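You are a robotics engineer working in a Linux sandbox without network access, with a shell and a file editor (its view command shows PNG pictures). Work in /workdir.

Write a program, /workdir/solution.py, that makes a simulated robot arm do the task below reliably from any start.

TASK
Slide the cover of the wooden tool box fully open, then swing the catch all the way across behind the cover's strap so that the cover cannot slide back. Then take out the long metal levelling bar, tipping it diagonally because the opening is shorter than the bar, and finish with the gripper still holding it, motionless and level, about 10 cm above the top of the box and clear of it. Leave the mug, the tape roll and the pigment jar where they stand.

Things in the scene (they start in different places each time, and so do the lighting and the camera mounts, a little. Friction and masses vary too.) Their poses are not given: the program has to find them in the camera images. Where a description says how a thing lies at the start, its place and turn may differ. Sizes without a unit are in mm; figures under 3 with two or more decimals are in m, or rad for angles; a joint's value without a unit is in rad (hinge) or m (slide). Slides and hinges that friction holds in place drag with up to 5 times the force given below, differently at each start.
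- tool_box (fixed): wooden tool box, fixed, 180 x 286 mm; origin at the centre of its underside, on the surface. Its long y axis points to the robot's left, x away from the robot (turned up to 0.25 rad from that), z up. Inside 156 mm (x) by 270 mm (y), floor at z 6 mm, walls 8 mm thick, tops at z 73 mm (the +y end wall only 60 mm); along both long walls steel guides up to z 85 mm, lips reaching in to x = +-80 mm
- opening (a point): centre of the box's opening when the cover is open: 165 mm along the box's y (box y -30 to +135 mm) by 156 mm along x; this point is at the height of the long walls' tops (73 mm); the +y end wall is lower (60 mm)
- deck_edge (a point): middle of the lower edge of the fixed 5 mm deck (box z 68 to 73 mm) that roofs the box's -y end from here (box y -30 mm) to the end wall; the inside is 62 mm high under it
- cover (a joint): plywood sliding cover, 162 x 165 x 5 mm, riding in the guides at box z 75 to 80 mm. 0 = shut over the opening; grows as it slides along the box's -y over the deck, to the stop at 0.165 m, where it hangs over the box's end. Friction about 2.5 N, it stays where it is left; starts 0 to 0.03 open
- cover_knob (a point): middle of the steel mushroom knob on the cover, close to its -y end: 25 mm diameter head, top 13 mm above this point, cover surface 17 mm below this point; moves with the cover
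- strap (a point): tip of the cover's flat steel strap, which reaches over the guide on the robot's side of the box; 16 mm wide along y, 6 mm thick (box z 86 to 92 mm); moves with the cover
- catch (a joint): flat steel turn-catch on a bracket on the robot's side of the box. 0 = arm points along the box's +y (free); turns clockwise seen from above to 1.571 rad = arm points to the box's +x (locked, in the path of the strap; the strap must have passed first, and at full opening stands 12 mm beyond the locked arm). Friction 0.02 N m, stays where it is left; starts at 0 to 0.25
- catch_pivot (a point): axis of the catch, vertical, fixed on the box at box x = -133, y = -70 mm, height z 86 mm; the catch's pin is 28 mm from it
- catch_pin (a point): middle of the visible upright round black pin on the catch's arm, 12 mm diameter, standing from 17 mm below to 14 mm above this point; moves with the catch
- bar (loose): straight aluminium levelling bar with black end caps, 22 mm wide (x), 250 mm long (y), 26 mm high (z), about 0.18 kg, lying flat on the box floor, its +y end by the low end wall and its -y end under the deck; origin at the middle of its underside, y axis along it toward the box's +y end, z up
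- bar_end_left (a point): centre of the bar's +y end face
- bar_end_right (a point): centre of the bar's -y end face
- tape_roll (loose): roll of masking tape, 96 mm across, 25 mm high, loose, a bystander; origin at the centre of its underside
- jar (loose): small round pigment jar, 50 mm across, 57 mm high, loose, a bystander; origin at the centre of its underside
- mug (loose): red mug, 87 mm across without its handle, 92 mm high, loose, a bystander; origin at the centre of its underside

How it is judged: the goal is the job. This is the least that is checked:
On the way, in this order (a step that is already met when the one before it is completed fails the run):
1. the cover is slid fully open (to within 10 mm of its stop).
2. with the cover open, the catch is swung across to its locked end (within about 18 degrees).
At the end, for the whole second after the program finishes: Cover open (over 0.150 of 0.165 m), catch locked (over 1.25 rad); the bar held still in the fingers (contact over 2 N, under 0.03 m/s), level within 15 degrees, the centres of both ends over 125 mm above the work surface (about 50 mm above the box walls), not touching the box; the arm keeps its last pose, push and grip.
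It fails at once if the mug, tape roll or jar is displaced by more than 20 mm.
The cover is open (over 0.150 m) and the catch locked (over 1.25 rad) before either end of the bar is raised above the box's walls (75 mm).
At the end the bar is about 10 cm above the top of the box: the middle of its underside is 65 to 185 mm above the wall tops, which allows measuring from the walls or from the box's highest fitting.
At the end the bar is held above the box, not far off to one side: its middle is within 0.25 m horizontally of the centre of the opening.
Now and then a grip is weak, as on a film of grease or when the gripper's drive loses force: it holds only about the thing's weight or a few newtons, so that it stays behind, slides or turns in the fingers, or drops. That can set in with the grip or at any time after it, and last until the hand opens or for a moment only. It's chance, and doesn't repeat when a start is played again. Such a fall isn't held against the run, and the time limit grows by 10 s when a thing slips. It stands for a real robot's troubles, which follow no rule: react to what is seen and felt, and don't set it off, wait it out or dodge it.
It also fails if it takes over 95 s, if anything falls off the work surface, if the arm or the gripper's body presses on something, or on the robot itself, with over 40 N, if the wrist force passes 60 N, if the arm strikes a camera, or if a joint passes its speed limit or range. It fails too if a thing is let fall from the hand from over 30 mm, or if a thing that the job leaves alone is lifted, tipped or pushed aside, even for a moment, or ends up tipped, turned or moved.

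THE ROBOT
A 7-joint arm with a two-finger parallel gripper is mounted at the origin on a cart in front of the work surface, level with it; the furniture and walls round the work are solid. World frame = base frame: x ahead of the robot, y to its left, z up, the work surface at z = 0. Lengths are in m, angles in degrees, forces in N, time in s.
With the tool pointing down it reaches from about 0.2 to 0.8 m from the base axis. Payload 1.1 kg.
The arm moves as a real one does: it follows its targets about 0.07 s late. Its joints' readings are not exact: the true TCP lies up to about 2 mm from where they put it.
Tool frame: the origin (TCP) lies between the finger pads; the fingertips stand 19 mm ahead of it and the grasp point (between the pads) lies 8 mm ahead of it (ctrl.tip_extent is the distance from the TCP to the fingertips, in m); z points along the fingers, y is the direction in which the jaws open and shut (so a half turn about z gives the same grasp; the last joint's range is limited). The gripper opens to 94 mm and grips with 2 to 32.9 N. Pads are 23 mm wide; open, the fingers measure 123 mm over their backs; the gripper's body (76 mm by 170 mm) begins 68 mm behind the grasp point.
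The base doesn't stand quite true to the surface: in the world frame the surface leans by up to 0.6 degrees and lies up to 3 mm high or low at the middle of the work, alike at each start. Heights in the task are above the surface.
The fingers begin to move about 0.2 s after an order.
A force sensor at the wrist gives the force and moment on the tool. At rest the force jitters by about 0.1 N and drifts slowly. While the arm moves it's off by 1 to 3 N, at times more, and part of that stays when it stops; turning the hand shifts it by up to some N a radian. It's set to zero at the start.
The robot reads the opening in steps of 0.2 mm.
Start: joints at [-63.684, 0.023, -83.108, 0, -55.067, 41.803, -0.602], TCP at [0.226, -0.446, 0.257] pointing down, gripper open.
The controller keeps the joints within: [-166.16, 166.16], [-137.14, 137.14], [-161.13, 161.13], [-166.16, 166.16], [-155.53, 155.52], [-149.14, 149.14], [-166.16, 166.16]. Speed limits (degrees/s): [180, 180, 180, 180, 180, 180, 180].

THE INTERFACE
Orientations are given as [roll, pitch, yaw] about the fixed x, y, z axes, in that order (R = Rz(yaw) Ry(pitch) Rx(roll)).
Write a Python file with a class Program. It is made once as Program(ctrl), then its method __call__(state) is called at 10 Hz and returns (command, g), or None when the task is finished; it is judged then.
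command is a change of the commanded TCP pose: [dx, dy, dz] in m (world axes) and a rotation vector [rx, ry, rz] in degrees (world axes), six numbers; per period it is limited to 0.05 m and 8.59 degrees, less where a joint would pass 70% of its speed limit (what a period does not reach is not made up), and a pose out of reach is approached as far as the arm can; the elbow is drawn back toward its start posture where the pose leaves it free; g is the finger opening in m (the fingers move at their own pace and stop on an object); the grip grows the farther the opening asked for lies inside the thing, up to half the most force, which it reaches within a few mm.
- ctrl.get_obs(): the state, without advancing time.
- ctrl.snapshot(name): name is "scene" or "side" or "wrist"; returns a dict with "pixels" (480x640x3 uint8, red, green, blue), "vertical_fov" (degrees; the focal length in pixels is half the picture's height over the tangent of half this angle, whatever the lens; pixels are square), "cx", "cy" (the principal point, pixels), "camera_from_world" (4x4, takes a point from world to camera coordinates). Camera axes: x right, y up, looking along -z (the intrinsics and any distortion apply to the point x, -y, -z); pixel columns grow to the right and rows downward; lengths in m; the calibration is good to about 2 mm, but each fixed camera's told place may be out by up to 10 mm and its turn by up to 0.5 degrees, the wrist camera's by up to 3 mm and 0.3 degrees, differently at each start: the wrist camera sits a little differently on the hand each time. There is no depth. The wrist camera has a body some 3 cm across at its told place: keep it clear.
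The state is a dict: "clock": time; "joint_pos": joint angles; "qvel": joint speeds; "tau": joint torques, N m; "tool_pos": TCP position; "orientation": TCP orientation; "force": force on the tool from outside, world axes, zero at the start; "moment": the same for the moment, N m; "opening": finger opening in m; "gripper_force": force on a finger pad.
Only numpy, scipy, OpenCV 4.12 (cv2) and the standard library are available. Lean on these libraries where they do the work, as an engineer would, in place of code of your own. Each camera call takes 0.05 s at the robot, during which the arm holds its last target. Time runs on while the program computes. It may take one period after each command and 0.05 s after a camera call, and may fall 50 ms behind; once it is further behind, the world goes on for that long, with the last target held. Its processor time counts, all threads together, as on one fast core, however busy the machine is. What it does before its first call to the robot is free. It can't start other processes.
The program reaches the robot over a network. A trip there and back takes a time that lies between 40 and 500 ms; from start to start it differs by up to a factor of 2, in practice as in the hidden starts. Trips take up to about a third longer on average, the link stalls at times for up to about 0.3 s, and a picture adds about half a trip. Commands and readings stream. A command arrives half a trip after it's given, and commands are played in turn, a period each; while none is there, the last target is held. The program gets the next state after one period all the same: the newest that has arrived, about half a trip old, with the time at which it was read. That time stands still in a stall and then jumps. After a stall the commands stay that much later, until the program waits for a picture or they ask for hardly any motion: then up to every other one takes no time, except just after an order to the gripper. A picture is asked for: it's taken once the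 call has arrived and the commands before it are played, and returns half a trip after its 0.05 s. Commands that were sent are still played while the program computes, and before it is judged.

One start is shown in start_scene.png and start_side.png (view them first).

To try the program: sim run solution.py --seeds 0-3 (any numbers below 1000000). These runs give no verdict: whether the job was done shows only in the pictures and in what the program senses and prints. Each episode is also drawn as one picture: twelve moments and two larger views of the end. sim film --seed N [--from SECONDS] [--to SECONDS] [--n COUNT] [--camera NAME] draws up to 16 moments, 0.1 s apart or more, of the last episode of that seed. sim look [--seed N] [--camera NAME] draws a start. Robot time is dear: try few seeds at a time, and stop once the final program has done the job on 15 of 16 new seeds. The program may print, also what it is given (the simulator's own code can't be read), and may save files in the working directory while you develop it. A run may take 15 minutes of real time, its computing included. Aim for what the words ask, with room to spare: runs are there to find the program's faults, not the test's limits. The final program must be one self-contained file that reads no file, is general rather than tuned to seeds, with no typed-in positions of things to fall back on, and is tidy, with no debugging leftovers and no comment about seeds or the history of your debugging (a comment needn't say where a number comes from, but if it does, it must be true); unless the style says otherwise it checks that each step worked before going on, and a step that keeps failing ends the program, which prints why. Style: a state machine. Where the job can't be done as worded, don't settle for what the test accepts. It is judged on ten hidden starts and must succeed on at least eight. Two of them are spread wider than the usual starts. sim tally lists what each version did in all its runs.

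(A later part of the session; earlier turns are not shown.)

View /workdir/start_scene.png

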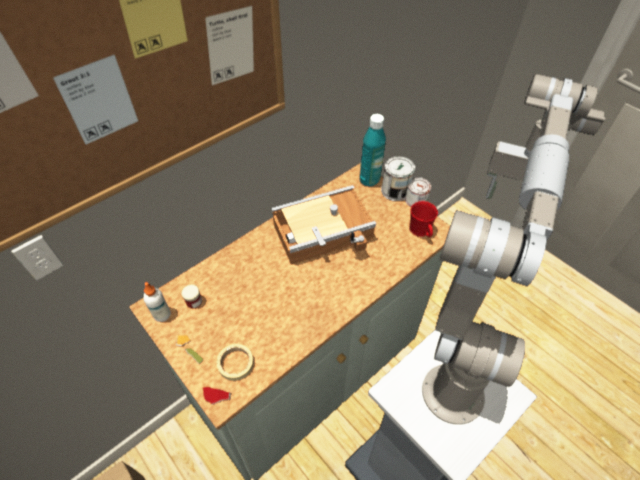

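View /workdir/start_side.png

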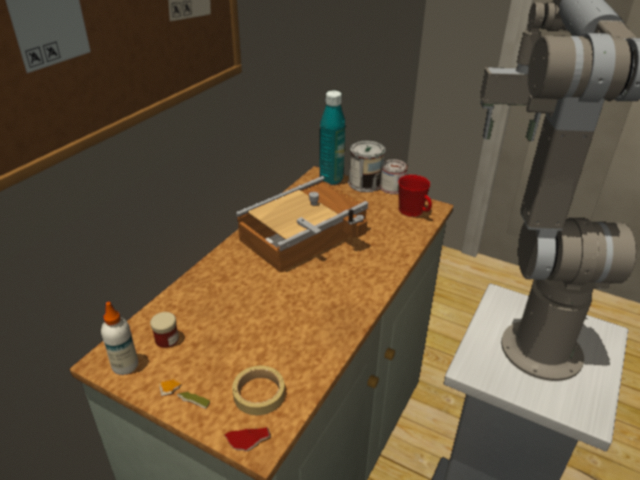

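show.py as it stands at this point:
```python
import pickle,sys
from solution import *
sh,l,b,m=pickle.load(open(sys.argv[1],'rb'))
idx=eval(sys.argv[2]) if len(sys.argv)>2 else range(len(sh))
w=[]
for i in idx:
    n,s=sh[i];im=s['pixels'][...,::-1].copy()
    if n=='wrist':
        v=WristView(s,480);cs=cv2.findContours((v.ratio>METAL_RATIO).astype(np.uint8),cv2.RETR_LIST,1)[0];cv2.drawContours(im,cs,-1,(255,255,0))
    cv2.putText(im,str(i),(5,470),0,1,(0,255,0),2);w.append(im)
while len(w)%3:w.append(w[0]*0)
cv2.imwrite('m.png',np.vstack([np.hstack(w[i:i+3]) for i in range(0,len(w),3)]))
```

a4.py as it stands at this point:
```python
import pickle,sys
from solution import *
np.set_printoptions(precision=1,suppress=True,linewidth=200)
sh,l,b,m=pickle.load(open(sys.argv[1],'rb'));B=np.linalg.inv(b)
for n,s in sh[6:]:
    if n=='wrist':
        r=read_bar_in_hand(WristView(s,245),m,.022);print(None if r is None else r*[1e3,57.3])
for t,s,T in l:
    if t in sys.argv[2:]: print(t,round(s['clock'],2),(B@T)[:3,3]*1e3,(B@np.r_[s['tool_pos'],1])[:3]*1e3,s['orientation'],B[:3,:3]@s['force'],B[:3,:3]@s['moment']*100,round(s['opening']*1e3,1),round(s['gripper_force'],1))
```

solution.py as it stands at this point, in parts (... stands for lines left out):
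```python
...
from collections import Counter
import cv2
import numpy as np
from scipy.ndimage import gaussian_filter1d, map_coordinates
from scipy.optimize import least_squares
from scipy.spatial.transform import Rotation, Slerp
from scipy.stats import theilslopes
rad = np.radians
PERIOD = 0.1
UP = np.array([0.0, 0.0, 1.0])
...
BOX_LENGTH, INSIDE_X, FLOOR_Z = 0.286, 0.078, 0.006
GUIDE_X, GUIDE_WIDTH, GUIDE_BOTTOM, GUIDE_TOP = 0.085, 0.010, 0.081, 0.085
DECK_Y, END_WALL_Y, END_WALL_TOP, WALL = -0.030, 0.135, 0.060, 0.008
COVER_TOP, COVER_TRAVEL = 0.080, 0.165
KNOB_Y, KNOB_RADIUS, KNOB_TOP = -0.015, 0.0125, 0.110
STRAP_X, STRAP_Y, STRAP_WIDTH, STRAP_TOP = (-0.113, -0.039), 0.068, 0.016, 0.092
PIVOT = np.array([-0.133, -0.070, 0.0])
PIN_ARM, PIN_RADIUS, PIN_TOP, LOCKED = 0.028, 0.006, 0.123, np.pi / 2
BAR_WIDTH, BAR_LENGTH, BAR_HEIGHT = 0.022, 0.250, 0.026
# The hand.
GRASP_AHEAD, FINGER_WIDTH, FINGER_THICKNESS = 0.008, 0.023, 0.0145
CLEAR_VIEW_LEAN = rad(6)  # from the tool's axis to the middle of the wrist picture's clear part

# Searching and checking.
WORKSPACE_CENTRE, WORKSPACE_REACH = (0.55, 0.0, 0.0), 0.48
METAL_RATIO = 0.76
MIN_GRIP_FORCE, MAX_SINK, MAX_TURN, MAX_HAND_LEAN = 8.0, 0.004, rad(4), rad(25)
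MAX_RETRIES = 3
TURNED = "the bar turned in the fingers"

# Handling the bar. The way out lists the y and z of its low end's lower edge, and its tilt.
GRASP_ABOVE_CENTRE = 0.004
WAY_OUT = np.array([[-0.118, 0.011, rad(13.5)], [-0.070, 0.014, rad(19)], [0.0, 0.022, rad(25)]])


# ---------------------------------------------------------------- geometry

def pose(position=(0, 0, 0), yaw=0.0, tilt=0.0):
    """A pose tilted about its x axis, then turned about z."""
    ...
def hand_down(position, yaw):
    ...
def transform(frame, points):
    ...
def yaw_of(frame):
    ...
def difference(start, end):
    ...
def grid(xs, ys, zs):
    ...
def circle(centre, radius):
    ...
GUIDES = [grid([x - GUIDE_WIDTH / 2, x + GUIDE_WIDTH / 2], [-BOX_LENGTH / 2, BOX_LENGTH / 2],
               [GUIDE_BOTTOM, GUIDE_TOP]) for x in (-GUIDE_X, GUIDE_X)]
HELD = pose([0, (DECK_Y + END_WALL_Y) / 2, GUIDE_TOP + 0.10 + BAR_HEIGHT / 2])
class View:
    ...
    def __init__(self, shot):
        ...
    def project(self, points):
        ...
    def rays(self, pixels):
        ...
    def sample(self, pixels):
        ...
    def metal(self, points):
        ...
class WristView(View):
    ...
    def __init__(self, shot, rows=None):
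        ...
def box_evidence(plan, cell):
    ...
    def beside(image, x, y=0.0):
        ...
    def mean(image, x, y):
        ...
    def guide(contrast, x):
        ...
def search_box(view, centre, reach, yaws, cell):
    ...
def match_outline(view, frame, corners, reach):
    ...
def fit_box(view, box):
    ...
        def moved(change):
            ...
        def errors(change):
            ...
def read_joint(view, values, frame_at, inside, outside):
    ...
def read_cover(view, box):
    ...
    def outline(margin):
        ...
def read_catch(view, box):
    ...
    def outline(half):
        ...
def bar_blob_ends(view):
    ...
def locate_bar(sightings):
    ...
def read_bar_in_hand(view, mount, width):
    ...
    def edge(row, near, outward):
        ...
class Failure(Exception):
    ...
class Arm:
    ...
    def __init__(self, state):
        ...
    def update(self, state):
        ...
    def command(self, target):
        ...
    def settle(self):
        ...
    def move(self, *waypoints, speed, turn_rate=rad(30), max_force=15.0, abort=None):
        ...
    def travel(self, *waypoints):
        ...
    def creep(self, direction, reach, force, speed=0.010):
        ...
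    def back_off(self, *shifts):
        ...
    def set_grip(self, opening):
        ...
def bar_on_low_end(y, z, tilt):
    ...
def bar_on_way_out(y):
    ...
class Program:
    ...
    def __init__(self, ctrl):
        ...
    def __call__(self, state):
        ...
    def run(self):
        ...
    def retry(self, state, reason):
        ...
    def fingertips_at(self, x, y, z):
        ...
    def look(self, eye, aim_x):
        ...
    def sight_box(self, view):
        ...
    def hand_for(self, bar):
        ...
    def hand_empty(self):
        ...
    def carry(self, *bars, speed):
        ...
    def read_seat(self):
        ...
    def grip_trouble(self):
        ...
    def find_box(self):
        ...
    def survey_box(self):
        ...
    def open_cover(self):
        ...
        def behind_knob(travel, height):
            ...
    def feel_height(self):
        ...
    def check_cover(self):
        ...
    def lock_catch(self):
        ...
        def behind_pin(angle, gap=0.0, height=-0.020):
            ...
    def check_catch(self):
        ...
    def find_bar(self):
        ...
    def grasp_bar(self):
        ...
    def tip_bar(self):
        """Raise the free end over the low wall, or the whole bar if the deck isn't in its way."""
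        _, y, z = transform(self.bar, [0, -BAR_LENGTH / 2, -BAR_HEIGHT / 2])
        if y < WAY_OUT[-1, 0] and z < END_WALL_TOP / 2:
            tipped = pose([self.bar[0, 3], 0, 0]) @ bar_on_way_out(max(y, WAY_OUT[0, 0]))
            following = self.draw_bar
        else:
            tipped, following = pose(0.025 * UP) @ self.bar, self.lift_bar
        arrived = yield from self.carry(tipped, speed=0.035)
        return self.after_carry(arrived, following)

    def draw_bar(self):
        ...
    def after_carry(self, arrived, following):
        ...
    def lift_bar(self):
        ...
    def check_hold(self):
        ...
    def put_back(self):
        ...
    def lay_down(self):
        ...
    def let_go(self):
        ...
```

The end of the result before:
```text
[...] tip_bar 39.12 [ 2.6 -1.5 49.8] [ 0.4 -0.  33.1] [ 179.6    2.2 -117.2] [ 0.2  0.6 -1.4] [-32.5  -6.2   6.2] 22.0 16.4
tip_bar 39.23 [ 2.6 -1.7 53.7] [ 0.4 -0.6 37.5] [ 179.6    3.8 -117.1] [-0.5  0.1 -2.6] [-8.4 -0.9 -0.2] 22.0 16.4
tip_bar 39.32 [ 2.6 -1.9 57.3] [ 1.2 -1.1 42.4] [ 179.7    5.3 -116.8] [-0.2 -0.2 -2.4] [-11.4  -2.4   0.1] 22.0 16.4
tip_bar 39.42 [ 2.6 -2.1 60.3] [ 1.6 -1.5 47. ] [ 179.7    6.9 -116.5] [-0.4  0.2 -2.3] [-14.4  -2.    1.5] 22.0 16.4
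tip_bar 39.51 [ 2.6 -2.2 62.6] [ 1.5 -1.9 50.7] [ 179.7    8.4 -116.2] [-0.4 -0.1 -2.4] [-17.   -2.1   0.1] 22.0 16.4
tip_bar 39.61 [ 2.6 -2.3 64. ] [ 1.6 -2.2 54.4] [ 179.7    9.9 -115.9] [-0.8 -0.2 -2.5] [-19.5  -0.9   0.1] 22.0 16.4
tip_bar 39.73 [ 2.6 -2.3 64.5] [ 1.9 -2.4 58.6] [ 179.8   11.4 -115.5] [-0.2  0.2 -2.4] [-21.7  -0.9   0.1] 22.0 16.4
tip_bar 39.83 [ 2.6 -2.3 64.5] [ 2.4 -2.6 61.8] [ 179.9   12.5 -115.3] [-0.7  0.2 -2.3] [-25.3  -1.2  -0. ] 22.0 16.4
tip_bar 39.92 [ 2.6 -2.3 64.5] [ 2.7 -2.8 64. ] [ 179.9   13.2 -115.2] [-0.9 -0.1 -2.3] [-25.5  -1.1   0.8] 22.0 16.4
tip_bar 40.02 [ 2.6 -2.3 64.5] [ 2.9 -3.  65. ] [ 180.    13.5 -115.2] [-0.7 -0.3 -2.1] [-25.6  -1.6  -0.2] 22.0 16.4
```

```bash
cd /workdir; cat > ed.py <<'E'
s=open('solution.py').read()
def rep(a,b):
    global s
    assert s.count(a)==1,a
    s=s.replace(a,b);open('solution.py','w').write(s)
E
python3 - <<'E'
from ed import rep
rep('[-0.118, 0.011, rad(13.5)], [-0.070, 0.014, rad(19)]','[-0.118, 0.013, rad(13)], [-0.070, 0.016, rad(19)]')
rep('self.carry(tipped, speed=0.035)','self.carry(pose(0.010 * UP) @ self.bar, tipped, speed=0.03)')
rep('0.004, rad(4), rad(25)','0.004, rad(5), rad(25)')
E
cat > f1.py <<'E'
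def FAULT(s,r):
    if s.name=='draw_bar' and s.k>=15 and s.fired<3: s.fired+=1; return r[0],0.03
    return r
E
cat > f2.py <<'E'
def FAULT(s,r):
    if s.name=='lift_bar' and s.k>=27 and s.fired<3: s.fired+=1; return r[0],0.03
    return r
E
cat solution.py hook.py f1.py > t1.py; cat solution.py hook.py f2.py > t2.py; sim run t1.py --seeds 3;  sim run t2.py --seeds 4
```

```text
seed 3: ran (65.75 s, 0.06 s of it while the program computed)
  peaks (forces smoothed over 0.04 s; joint_speed as a share of its limit): {'wrist_N': 19.15, 'joint_speed': 0.52}
  printed:
      0.0 find_box F0 
      3.5 survey_box F4 [0.5831 0.0303 0.    ] -0.217 [0.0215    nan] 248
      16.3 open_cover F19 
      18.7 check_cover F3 [0.5831 0.03   0.0023] -0.217 [ 0.1645 -0.045 ] 248
      28.5 lock_catch F14 
      30.5 check_catch F3 [0.5831 0.0303 0.0023] -0.216 [0.164 1.62 ] 248
      32.3 find_bar F2 [-0.0123 -0.0022  0.019 ] yaw -2.4 tilt 0.0
      38.8 grasp_bar F2  seat [-0.1 -0.5] open 22.0 gf 16.4
      41.1 tip_bar F5  seat [-0.1 -0.2] open 22.0 gf 16.4
    44.0 s: the bar slipped out of its place in the fingers; next: put_back
      44.0 draw_bar F3  seat None open 0.4 gf 0.3
      44.0 put_back F0 
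      45.5 let_go F2 
      48.2 check_catch F3 [0.5831 0.0302 0.0023] -0.217 [0.164 1.605] 248
      49.8 find_bar F2 [-0.0001  0.0674  0.0559] yaw 0.7 tilt 16.8
      55.7 grasp_bar F3  seat [ 1.9 -1. ] open 22.0 gf 16.4
      57.4 tip_bar F4  seat [ 1.7 -1.2] open 22.0 gf 16.4
      59.2 draw_bar F3  seat [ 2.2 -0.8] open 22.0 gf 16.4
      63.0 lift_bar F3 
      63.3 check_hold F2  seat [ 1.8 -1.2] open 22.0 gf 16.4
    Done: the cover is open, the catch locked and the bar held level above the box.
    /workdir/d/r_583_30.pkl
seed 3 drawn, picture: /workdir/pics/film_7_3.png
1 run
seed 4: ran (64.95 s, 0.09 s of it while the program computed)
  peaks (forces smoothed over 0.04 s; joint_speed as a share of its limit): {'wrist_N': 17.53, 'joint_speed': 0.46}
  printed:
      0.0 find_box F0 
      3.9 survey_box F3 [0.6298 0.1149 0.    ] -0.146 [0.0255    nan] 235
      16.6 open_cover F19 
      18.9 check_cover F4 [0.6298 0.1147 0.0019] -0.146 [0.1635 0.18  ] 235
      28.1 lock_catch F13 
      30.0 check_catch F3 [0.6302 0.1151 0.0019] -0.145 [0.1635 1.53  ] 235
      31.7 find_bar F2 [ 0.0029 -0.0037  0.019 ] yaw -2.3 tilt 0.0
      38.3 grasp_bar F4  seat [ 2.6 -1.3] open 22.0 gf 16.4
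      40.5 tip_bar F7  seat [ 4.1 -0.5] open 22.0 gf 16.4
      43.3 draw_bar F3  seat [ 2.9 -1.4] open 22.0 gf 16.4
      47.0 lift_bar F4 
    47.4 s: the bar slipped out of its place in the fingers; next: lay_down
      47.4 check_hold F2  seat None open 0.4 gf 0.0
      47.4 lay_down F0 
      48.8 let_go F3 
      51.4 check_catch F4 [0.6302 0.1151 0.0019] -0.146 [0.1635 1.53  ] 235
      53.1 find_bar F2 [-0.0032  0.0628  0.0845] yaw 7.3 tilt -6.3
      58.5 grasp_bar F3  seat [ 3.9 -1.2] open 22.0 gf 16.4
      60.3 tip_bar F4  seat [ 4.7 -0.4] open 22.0 gf 16.4
      62.4 lift_bar F4 
      62.7 check_hold F3  seat [ 2.9 -2.3] open 22.0 gf 16.4
    Done: the cover is open, the catch locked and the bar held level above the box.
    /workdir/d/r_629_115.pkl
seed 4 drawn, picture: /workdir/pics/film_8_4.png
1 run
```

View /workdir/pics/film_8_4.png

```bash
cd /workdir; python3 show.py d/r_629_115.pkl '[2,3,4,5,6,7,10,11,12]'; python3 a4.py d/r_629_115.pkl tip_bar | head -30
```

View /workdir/m.png

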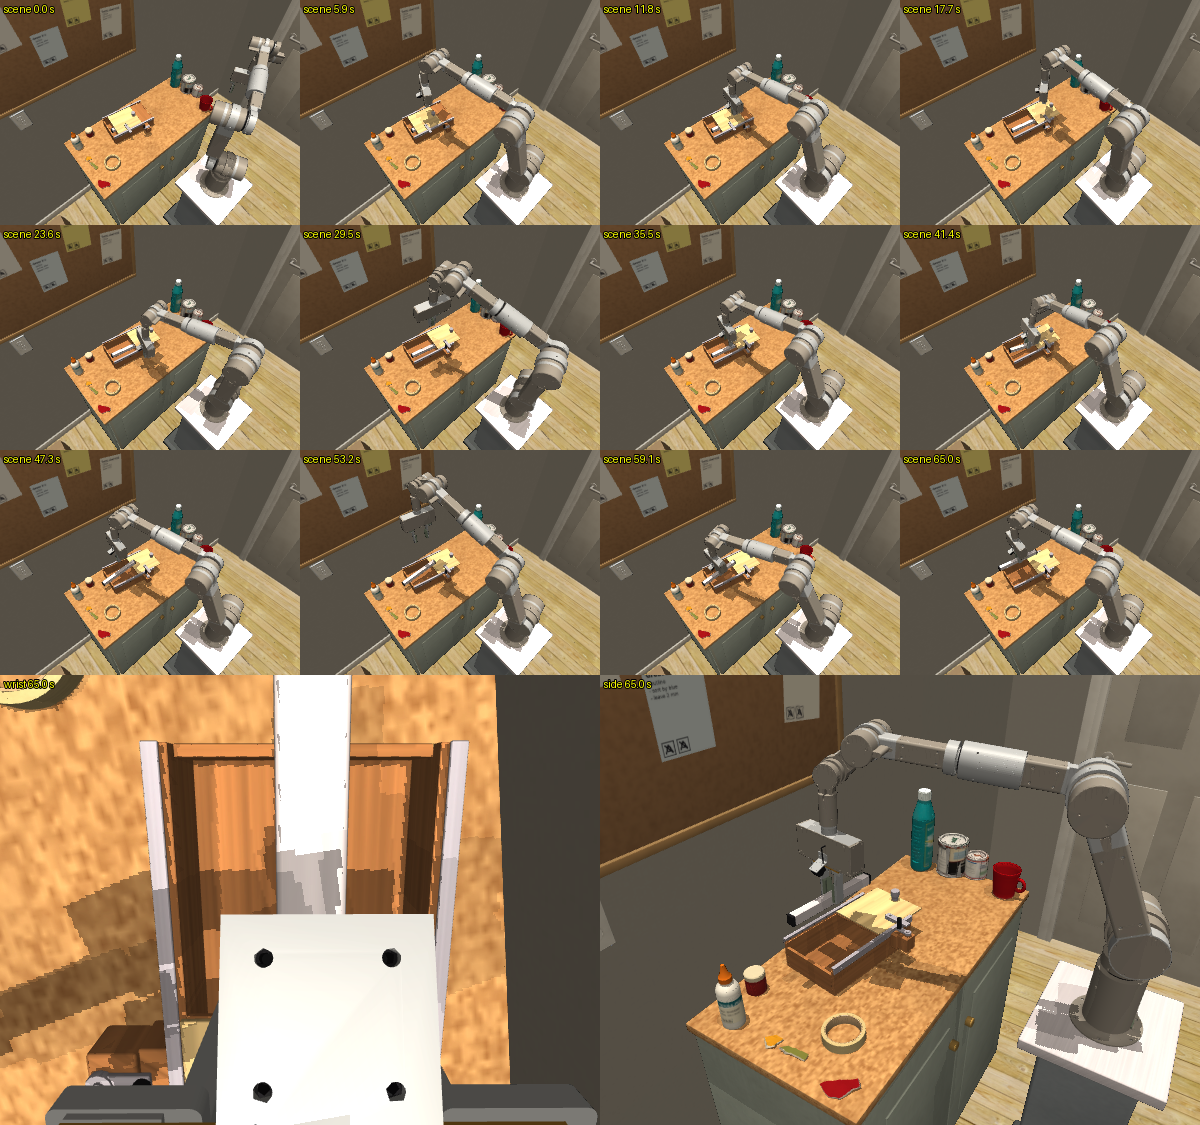

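```text
[ 2.6 -1.3]
[ 3.8 -0.8]
[ 2.8 -1.5]
None
None
None
[ 4.1 -1.2]
[ 4.8 -0.4]
[ 3.2 -2.2]
tip_bar 38.26 [ 2.9 -3.6 31.3] [ 3.1 -4.1 31.4] [-180.     0.1 -100.7] [2.4 1.  3.4] [  7.3 -21.1  -2.4] 22.0 16.4
tip_bar 38.67 [ 2.9 -3.6 32.4] [ 2.9 -4.2 31.4] [-180.     0.1 -100.7] [2.8 1.  5.5] [ 11.  -25.1  -2.5] 22.0 16.4
tip_bar 38.78 [ 2.9 -3.6 34.1] [ 2.9 -4.2 31.4] [-180.     0.1 -100.7] [2.9 1.1 5.4] [ 11.5 -24.4  -2.5] 22.0 16.4
tip_bar 38.83 [ 2.9 -3.6 36.3] [ 2.9 -4.2 31.4] [-180.     0.1 -100.7] [2.8 0.9 5.4] [ 11.4 -24.3  -2.9] 22.0 16.4
tip_bar 38.97 [ 2.9 -3.6 39.1] [ 2.6 -4.2 31.4] [ 180.     0.1 -100.7] [2.9 1.  6. ] [ 14.4 -29.7  -2.3] 22.0 16.4
tip_bar 39.08 [ 2.9 -3.5 42.1] [ 2.3 -4.3 31.4] [ 179.9    0.1 -100.7] [3.  1.1 5.6] [ 15.  -32.1  -3.7] 22.0 16.4
tip_bar 39.18 [ 2.9 -3.3 45.3] [ 1.6 -4.6 31.5] [ 179.8    0.  -100.7] [1.7 0.9 1. ] [ 11.5 -20.4  -2.4] 22.0 16.4
tip_bar 39.28 [ 2.9 -3.  48.6] [-0.2 -5.1 31.8] [ 179.5   -0.1 -100.7] [ 0.9  0.9 -1.8] [ 9.1 -6.3 -2.1] 22.0 16.4
tip_bar 39.38 [ 2.9 -2.7 51.9] [-0.5 -5.3 33.2] [ 179.4   -0.1 -100.6] [ 1.   0.5 -2.3] [-1.6 -3.5  0.3] 22.0 16.4
tip_bar 39.45 [ 2.9 -2.5 55.1] [ 0.3 -5.1 36.7] [ 179.6    0.1 -100.2] [ 0.9  0.5 -2.9] [-2.2 -3.9 -2.5] 22.0 16.4
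tip_bar 39.58 [ 2.9 -2.3 58. ] [ 4.4 -1.9 47.8] [-179.9    2.6  -99.9] [ 2.9  1.3 -2.8] [  0.3 -10.9  -2.3] 22.0 16.4
tip_bar 39.68 [ 2.9 -2.1 60.5] [ 6.1 -2.  53.5] [-179.7    4.5  -99.7] [ 1.7  0.7 -1.1] [-8.3 -4.8 -2.4] 22.0 16.4
tip_bar 39.77 [ 2.9 -1.9 62.6] [ 5.8 -2.3 56.1] [-179.8    5.9  -99.5] [ 0.9  1.4 -2.3] [-11.3  -3.2  -2.1] 22.0 16.4
tip_bar 39.88 [ 2.9 -1.8 64.2] [ 5.7 -2.2 59.2] [-179.8    7.7  -99.2] [ 0.9  1.2 -2. ] [-13.5  -4.6  -2.1] 22.0 16.4
tip_bar 39.98 [ 2.9 -1.7 65.2] [ 4.9 -2.2 61.2] [-179.8    9.3  -99. ] [ 1.2  1.1 -1.6] [-14.3  -3.3  -2.2] 22.0 16.4
tip_bar 40.05 [ 2.9 -1.7 65.5] [ 4.2 -2.3 62.3] [-179.9   10.3  -98.8] [ 0.8  1.2 -2. ] [-18.1  -3.4  -3. ] 22.0 16.4
tip_bar 40.17 [ 2.9 -1.7 65.5] [ 3.6 -2.4 64.2] [-180.    11.7  -98.6] [ 1.1  0.7 -2.4] [-20.6  -2.7  -2.6] 22.0 16.4
tip_bar 40.19 [ 2.9 -1.7 65.5] [ 3.6 -2.4 64.4] [-180.    11.8  -98.6] [ 1.   0.8 -2.4] [-19.1  -4.2  -2.4] 22.0 16.4
tip_bar 40.38 [ 2.9 -1.7 65.5] [ 3.3 -2.4 66.2] [-180.    12.9  -98.4] [ 1.5  0.5 -1.9] [-22.7  -4.5  -1.8] 22.0 16.4
tip_bar 58.52 [-3.4 64.1 96.8] [-3.6 63.4 96.2] [180.   -6.2 -91.1] [2.3 1.7 2.3] [ 20.6 -19.2   1. ] 22.0 16.4
tip_bar 58.92 [-3.4 64.1 98.1] [-4.  63.1 96.3] [179.9  -6.3 -91.1] [0.9 1.  0.2] [ 8.9  4.2 -2.4] 22.0 16.4
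```

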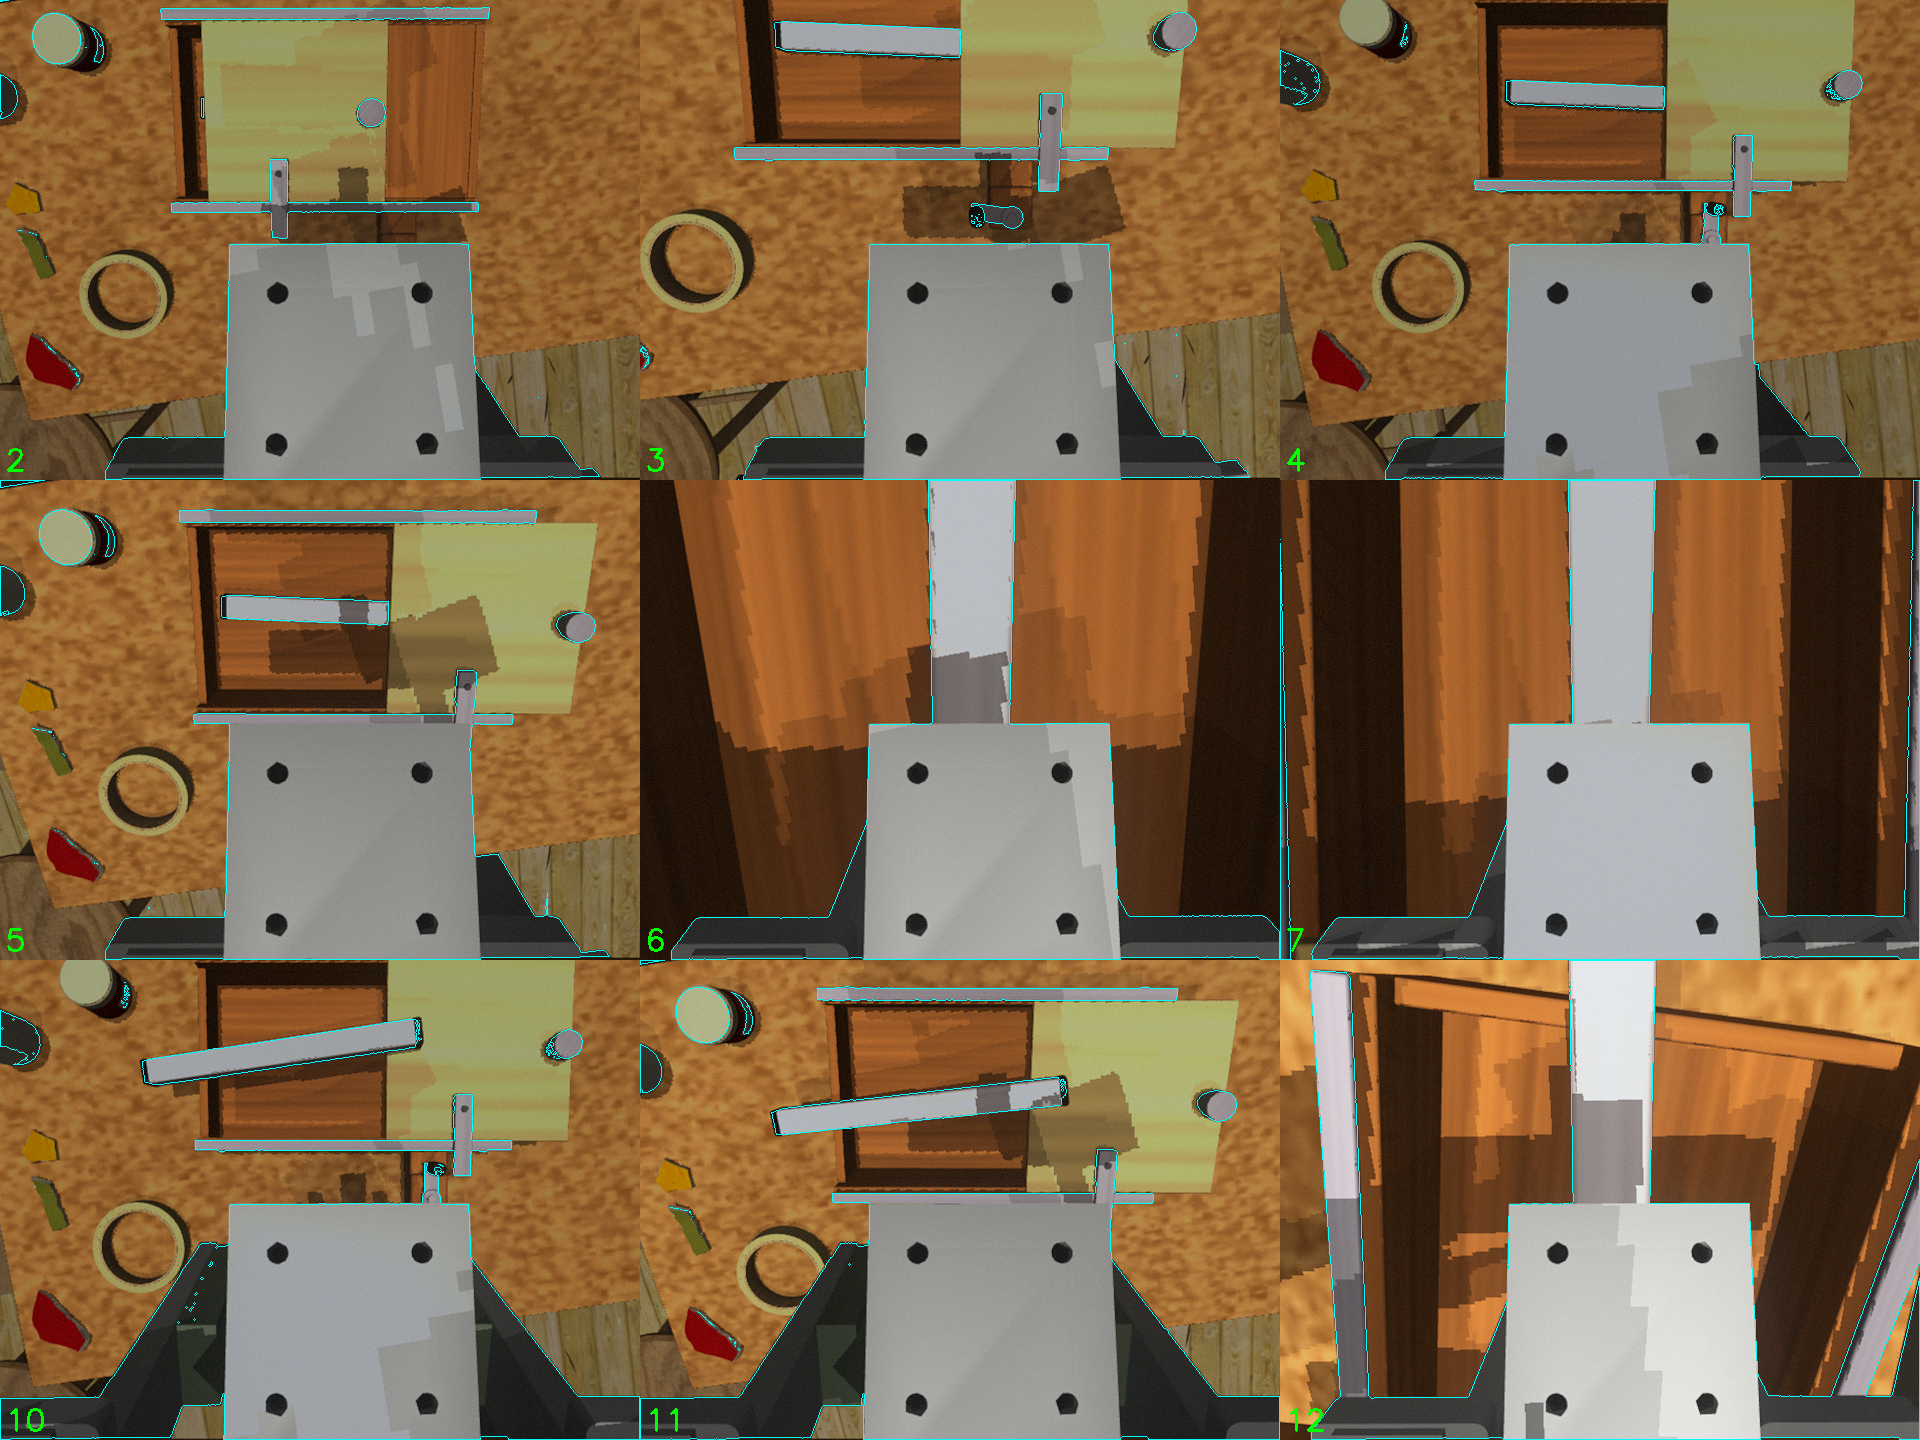

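```bash
cd /workdir; mkdir -p lk; for s in $(seq 100 139); do f=$(sim look --seed $s --camera side | sed 's/.*: //'); mv $f lk/$s.png; done; f=$(sim look --seed 4 --camera side | sed 's/.*: //'); mv $f lk/004.png
cat > a5.py <<'E'
import pickle,glob
from solution import *
np.set_printoptions(precision=3,suppress=True,linewidth=200)
st,c=pickle.load(open('d/p0.pkl','rb'));ims=[]
for f in sorted(glob.glob('lk/*')):
    im=cv2.imread(f);v=View(dict(c['side'],pixels=im[...,::-1]))
    b=search_box(v,WORKSPACE_CENTRE,WORKSPACE_REACH,np.arange(-.8,.81,.05),.005)
    if b is None: print(f,None)
    else:
        cov=np.percentile(v.sample(v.project(transform(b,grid(np.linspace(-.02,.05,9),np.linspace(0,.08,9),[.08])))),80)
        g=np.percentile(v.sample(v.project(transform(b,grid(np.linspace(-.095,-.075,9),np.linspace(-.1,.1,19),[.085])))),80)
        print(f,b[:2,3],round(yaw_of(b),2),round(cov/g,2))
        for g in GUIDES: cv2.polylines(im,[cv2.convexHull(v.project(transform(b,g)).round().astype(np.int32))],True,(255,0,0))
    ims.append(cv2.putText(im[140:360,170:440].copy(),f[3:6],(2,20),0,.6,(0,255,0)))
cv2.imwrite('m.png',np.vstack([np.hstack((ims+ims)[i:i+7]) for i in range(0,42,7)]))
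E
python3 a5.py
```

View /workdir/m.png

```text
lk/004.png [0.598 0.138] -0.2 0.68
lk/100.png [ 0.587 -0.043] -0.6 0.71
lk/101.png [0.606 0.035] 0.4 0.6
lk/102.png [0.554 0.022] 0.3 0.61
lk/103.png [ 0.536 -0.041] 0.3 0.68
lk/104.png [ 0.574 -0.058] -0.1 0.55
lk/105.png [0.609 0.061] 0.1 0.66
lk/106.png [ 0.531 -0.087] 0.25 0.53
lk/107.png [ 0.6   -0.098] -0.05 0.57
lk/108.png [0.647 0.08 ] 0.1 0.54
lk/109.png [0.546 0.138] 0.25 0.57
lk/110.png [0.635 0.073] 0.25 0.52
lk/111.png [ 0.53  -0.038] 0.3 0.5
lk/112.png [0.576 0.05 ] -0.3 0.6
lk/113.png [ 0.556 -0.009] 0.1 0.59
lk/114.png [ 0.605 -0.147] 0.2 0.64
lk/115.png [0.59 0.06] 0.0 0.56
lk/116.png [ 0.598 -0.036] 0.5 0.61
lk/117.png [ 0.579 -0.122] -0.05 0.52
lk/118.png [0.628 0.081] -0.4 0.6
lk/119.png [ 0.626 -0.043] -0.1 0.57
lk/120.png [ 0.556 -0.143] 0.25 0.67
lk/121.png [0.626 0.045] 0.25 0.57
lk/122.png [ 0.611 -0.103] -0.25 0.53
lk/123.png [ 0.588 -0.006] 0.25 0.54
lk/124.png [ 0.592 -0.08 ] -0.1 0.6
lk/125.png [0.632 0.103] 0.25 0.6
lk/126.png [0.557 0.15 ] 0.6 0.61
lk/127.png [ 0.628 -0.079] 0.15 0.51
lk/128.png [0.569 0.005] 0.25 0.58
lk/129.png [ 0.519 -0.129] -0.05 0.59
lk/130.png [ 0.534 -0.142] 0.1 0.74
lk/131.png [0.591 0.082] 0.05 0.58
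lk/132.png [ 0.632 -0.112] 0.1 0.51
lk/133.png [0.544 0.096] 0.55 0.58
lk/134.png [0.61  0.033] 0.2 0.51
lk/135.png [0.569 0.065] 0.45 0.52
lk/136.png [ 0.586 -0.018] 0.05 0.62
lk/137.png [0.598 0.053] 0.4 0.68
lk/138.png [0.587 0.134] 0.1 0.53
lk/139.png [ 0.621 -0.074] -0.05 0.54
```

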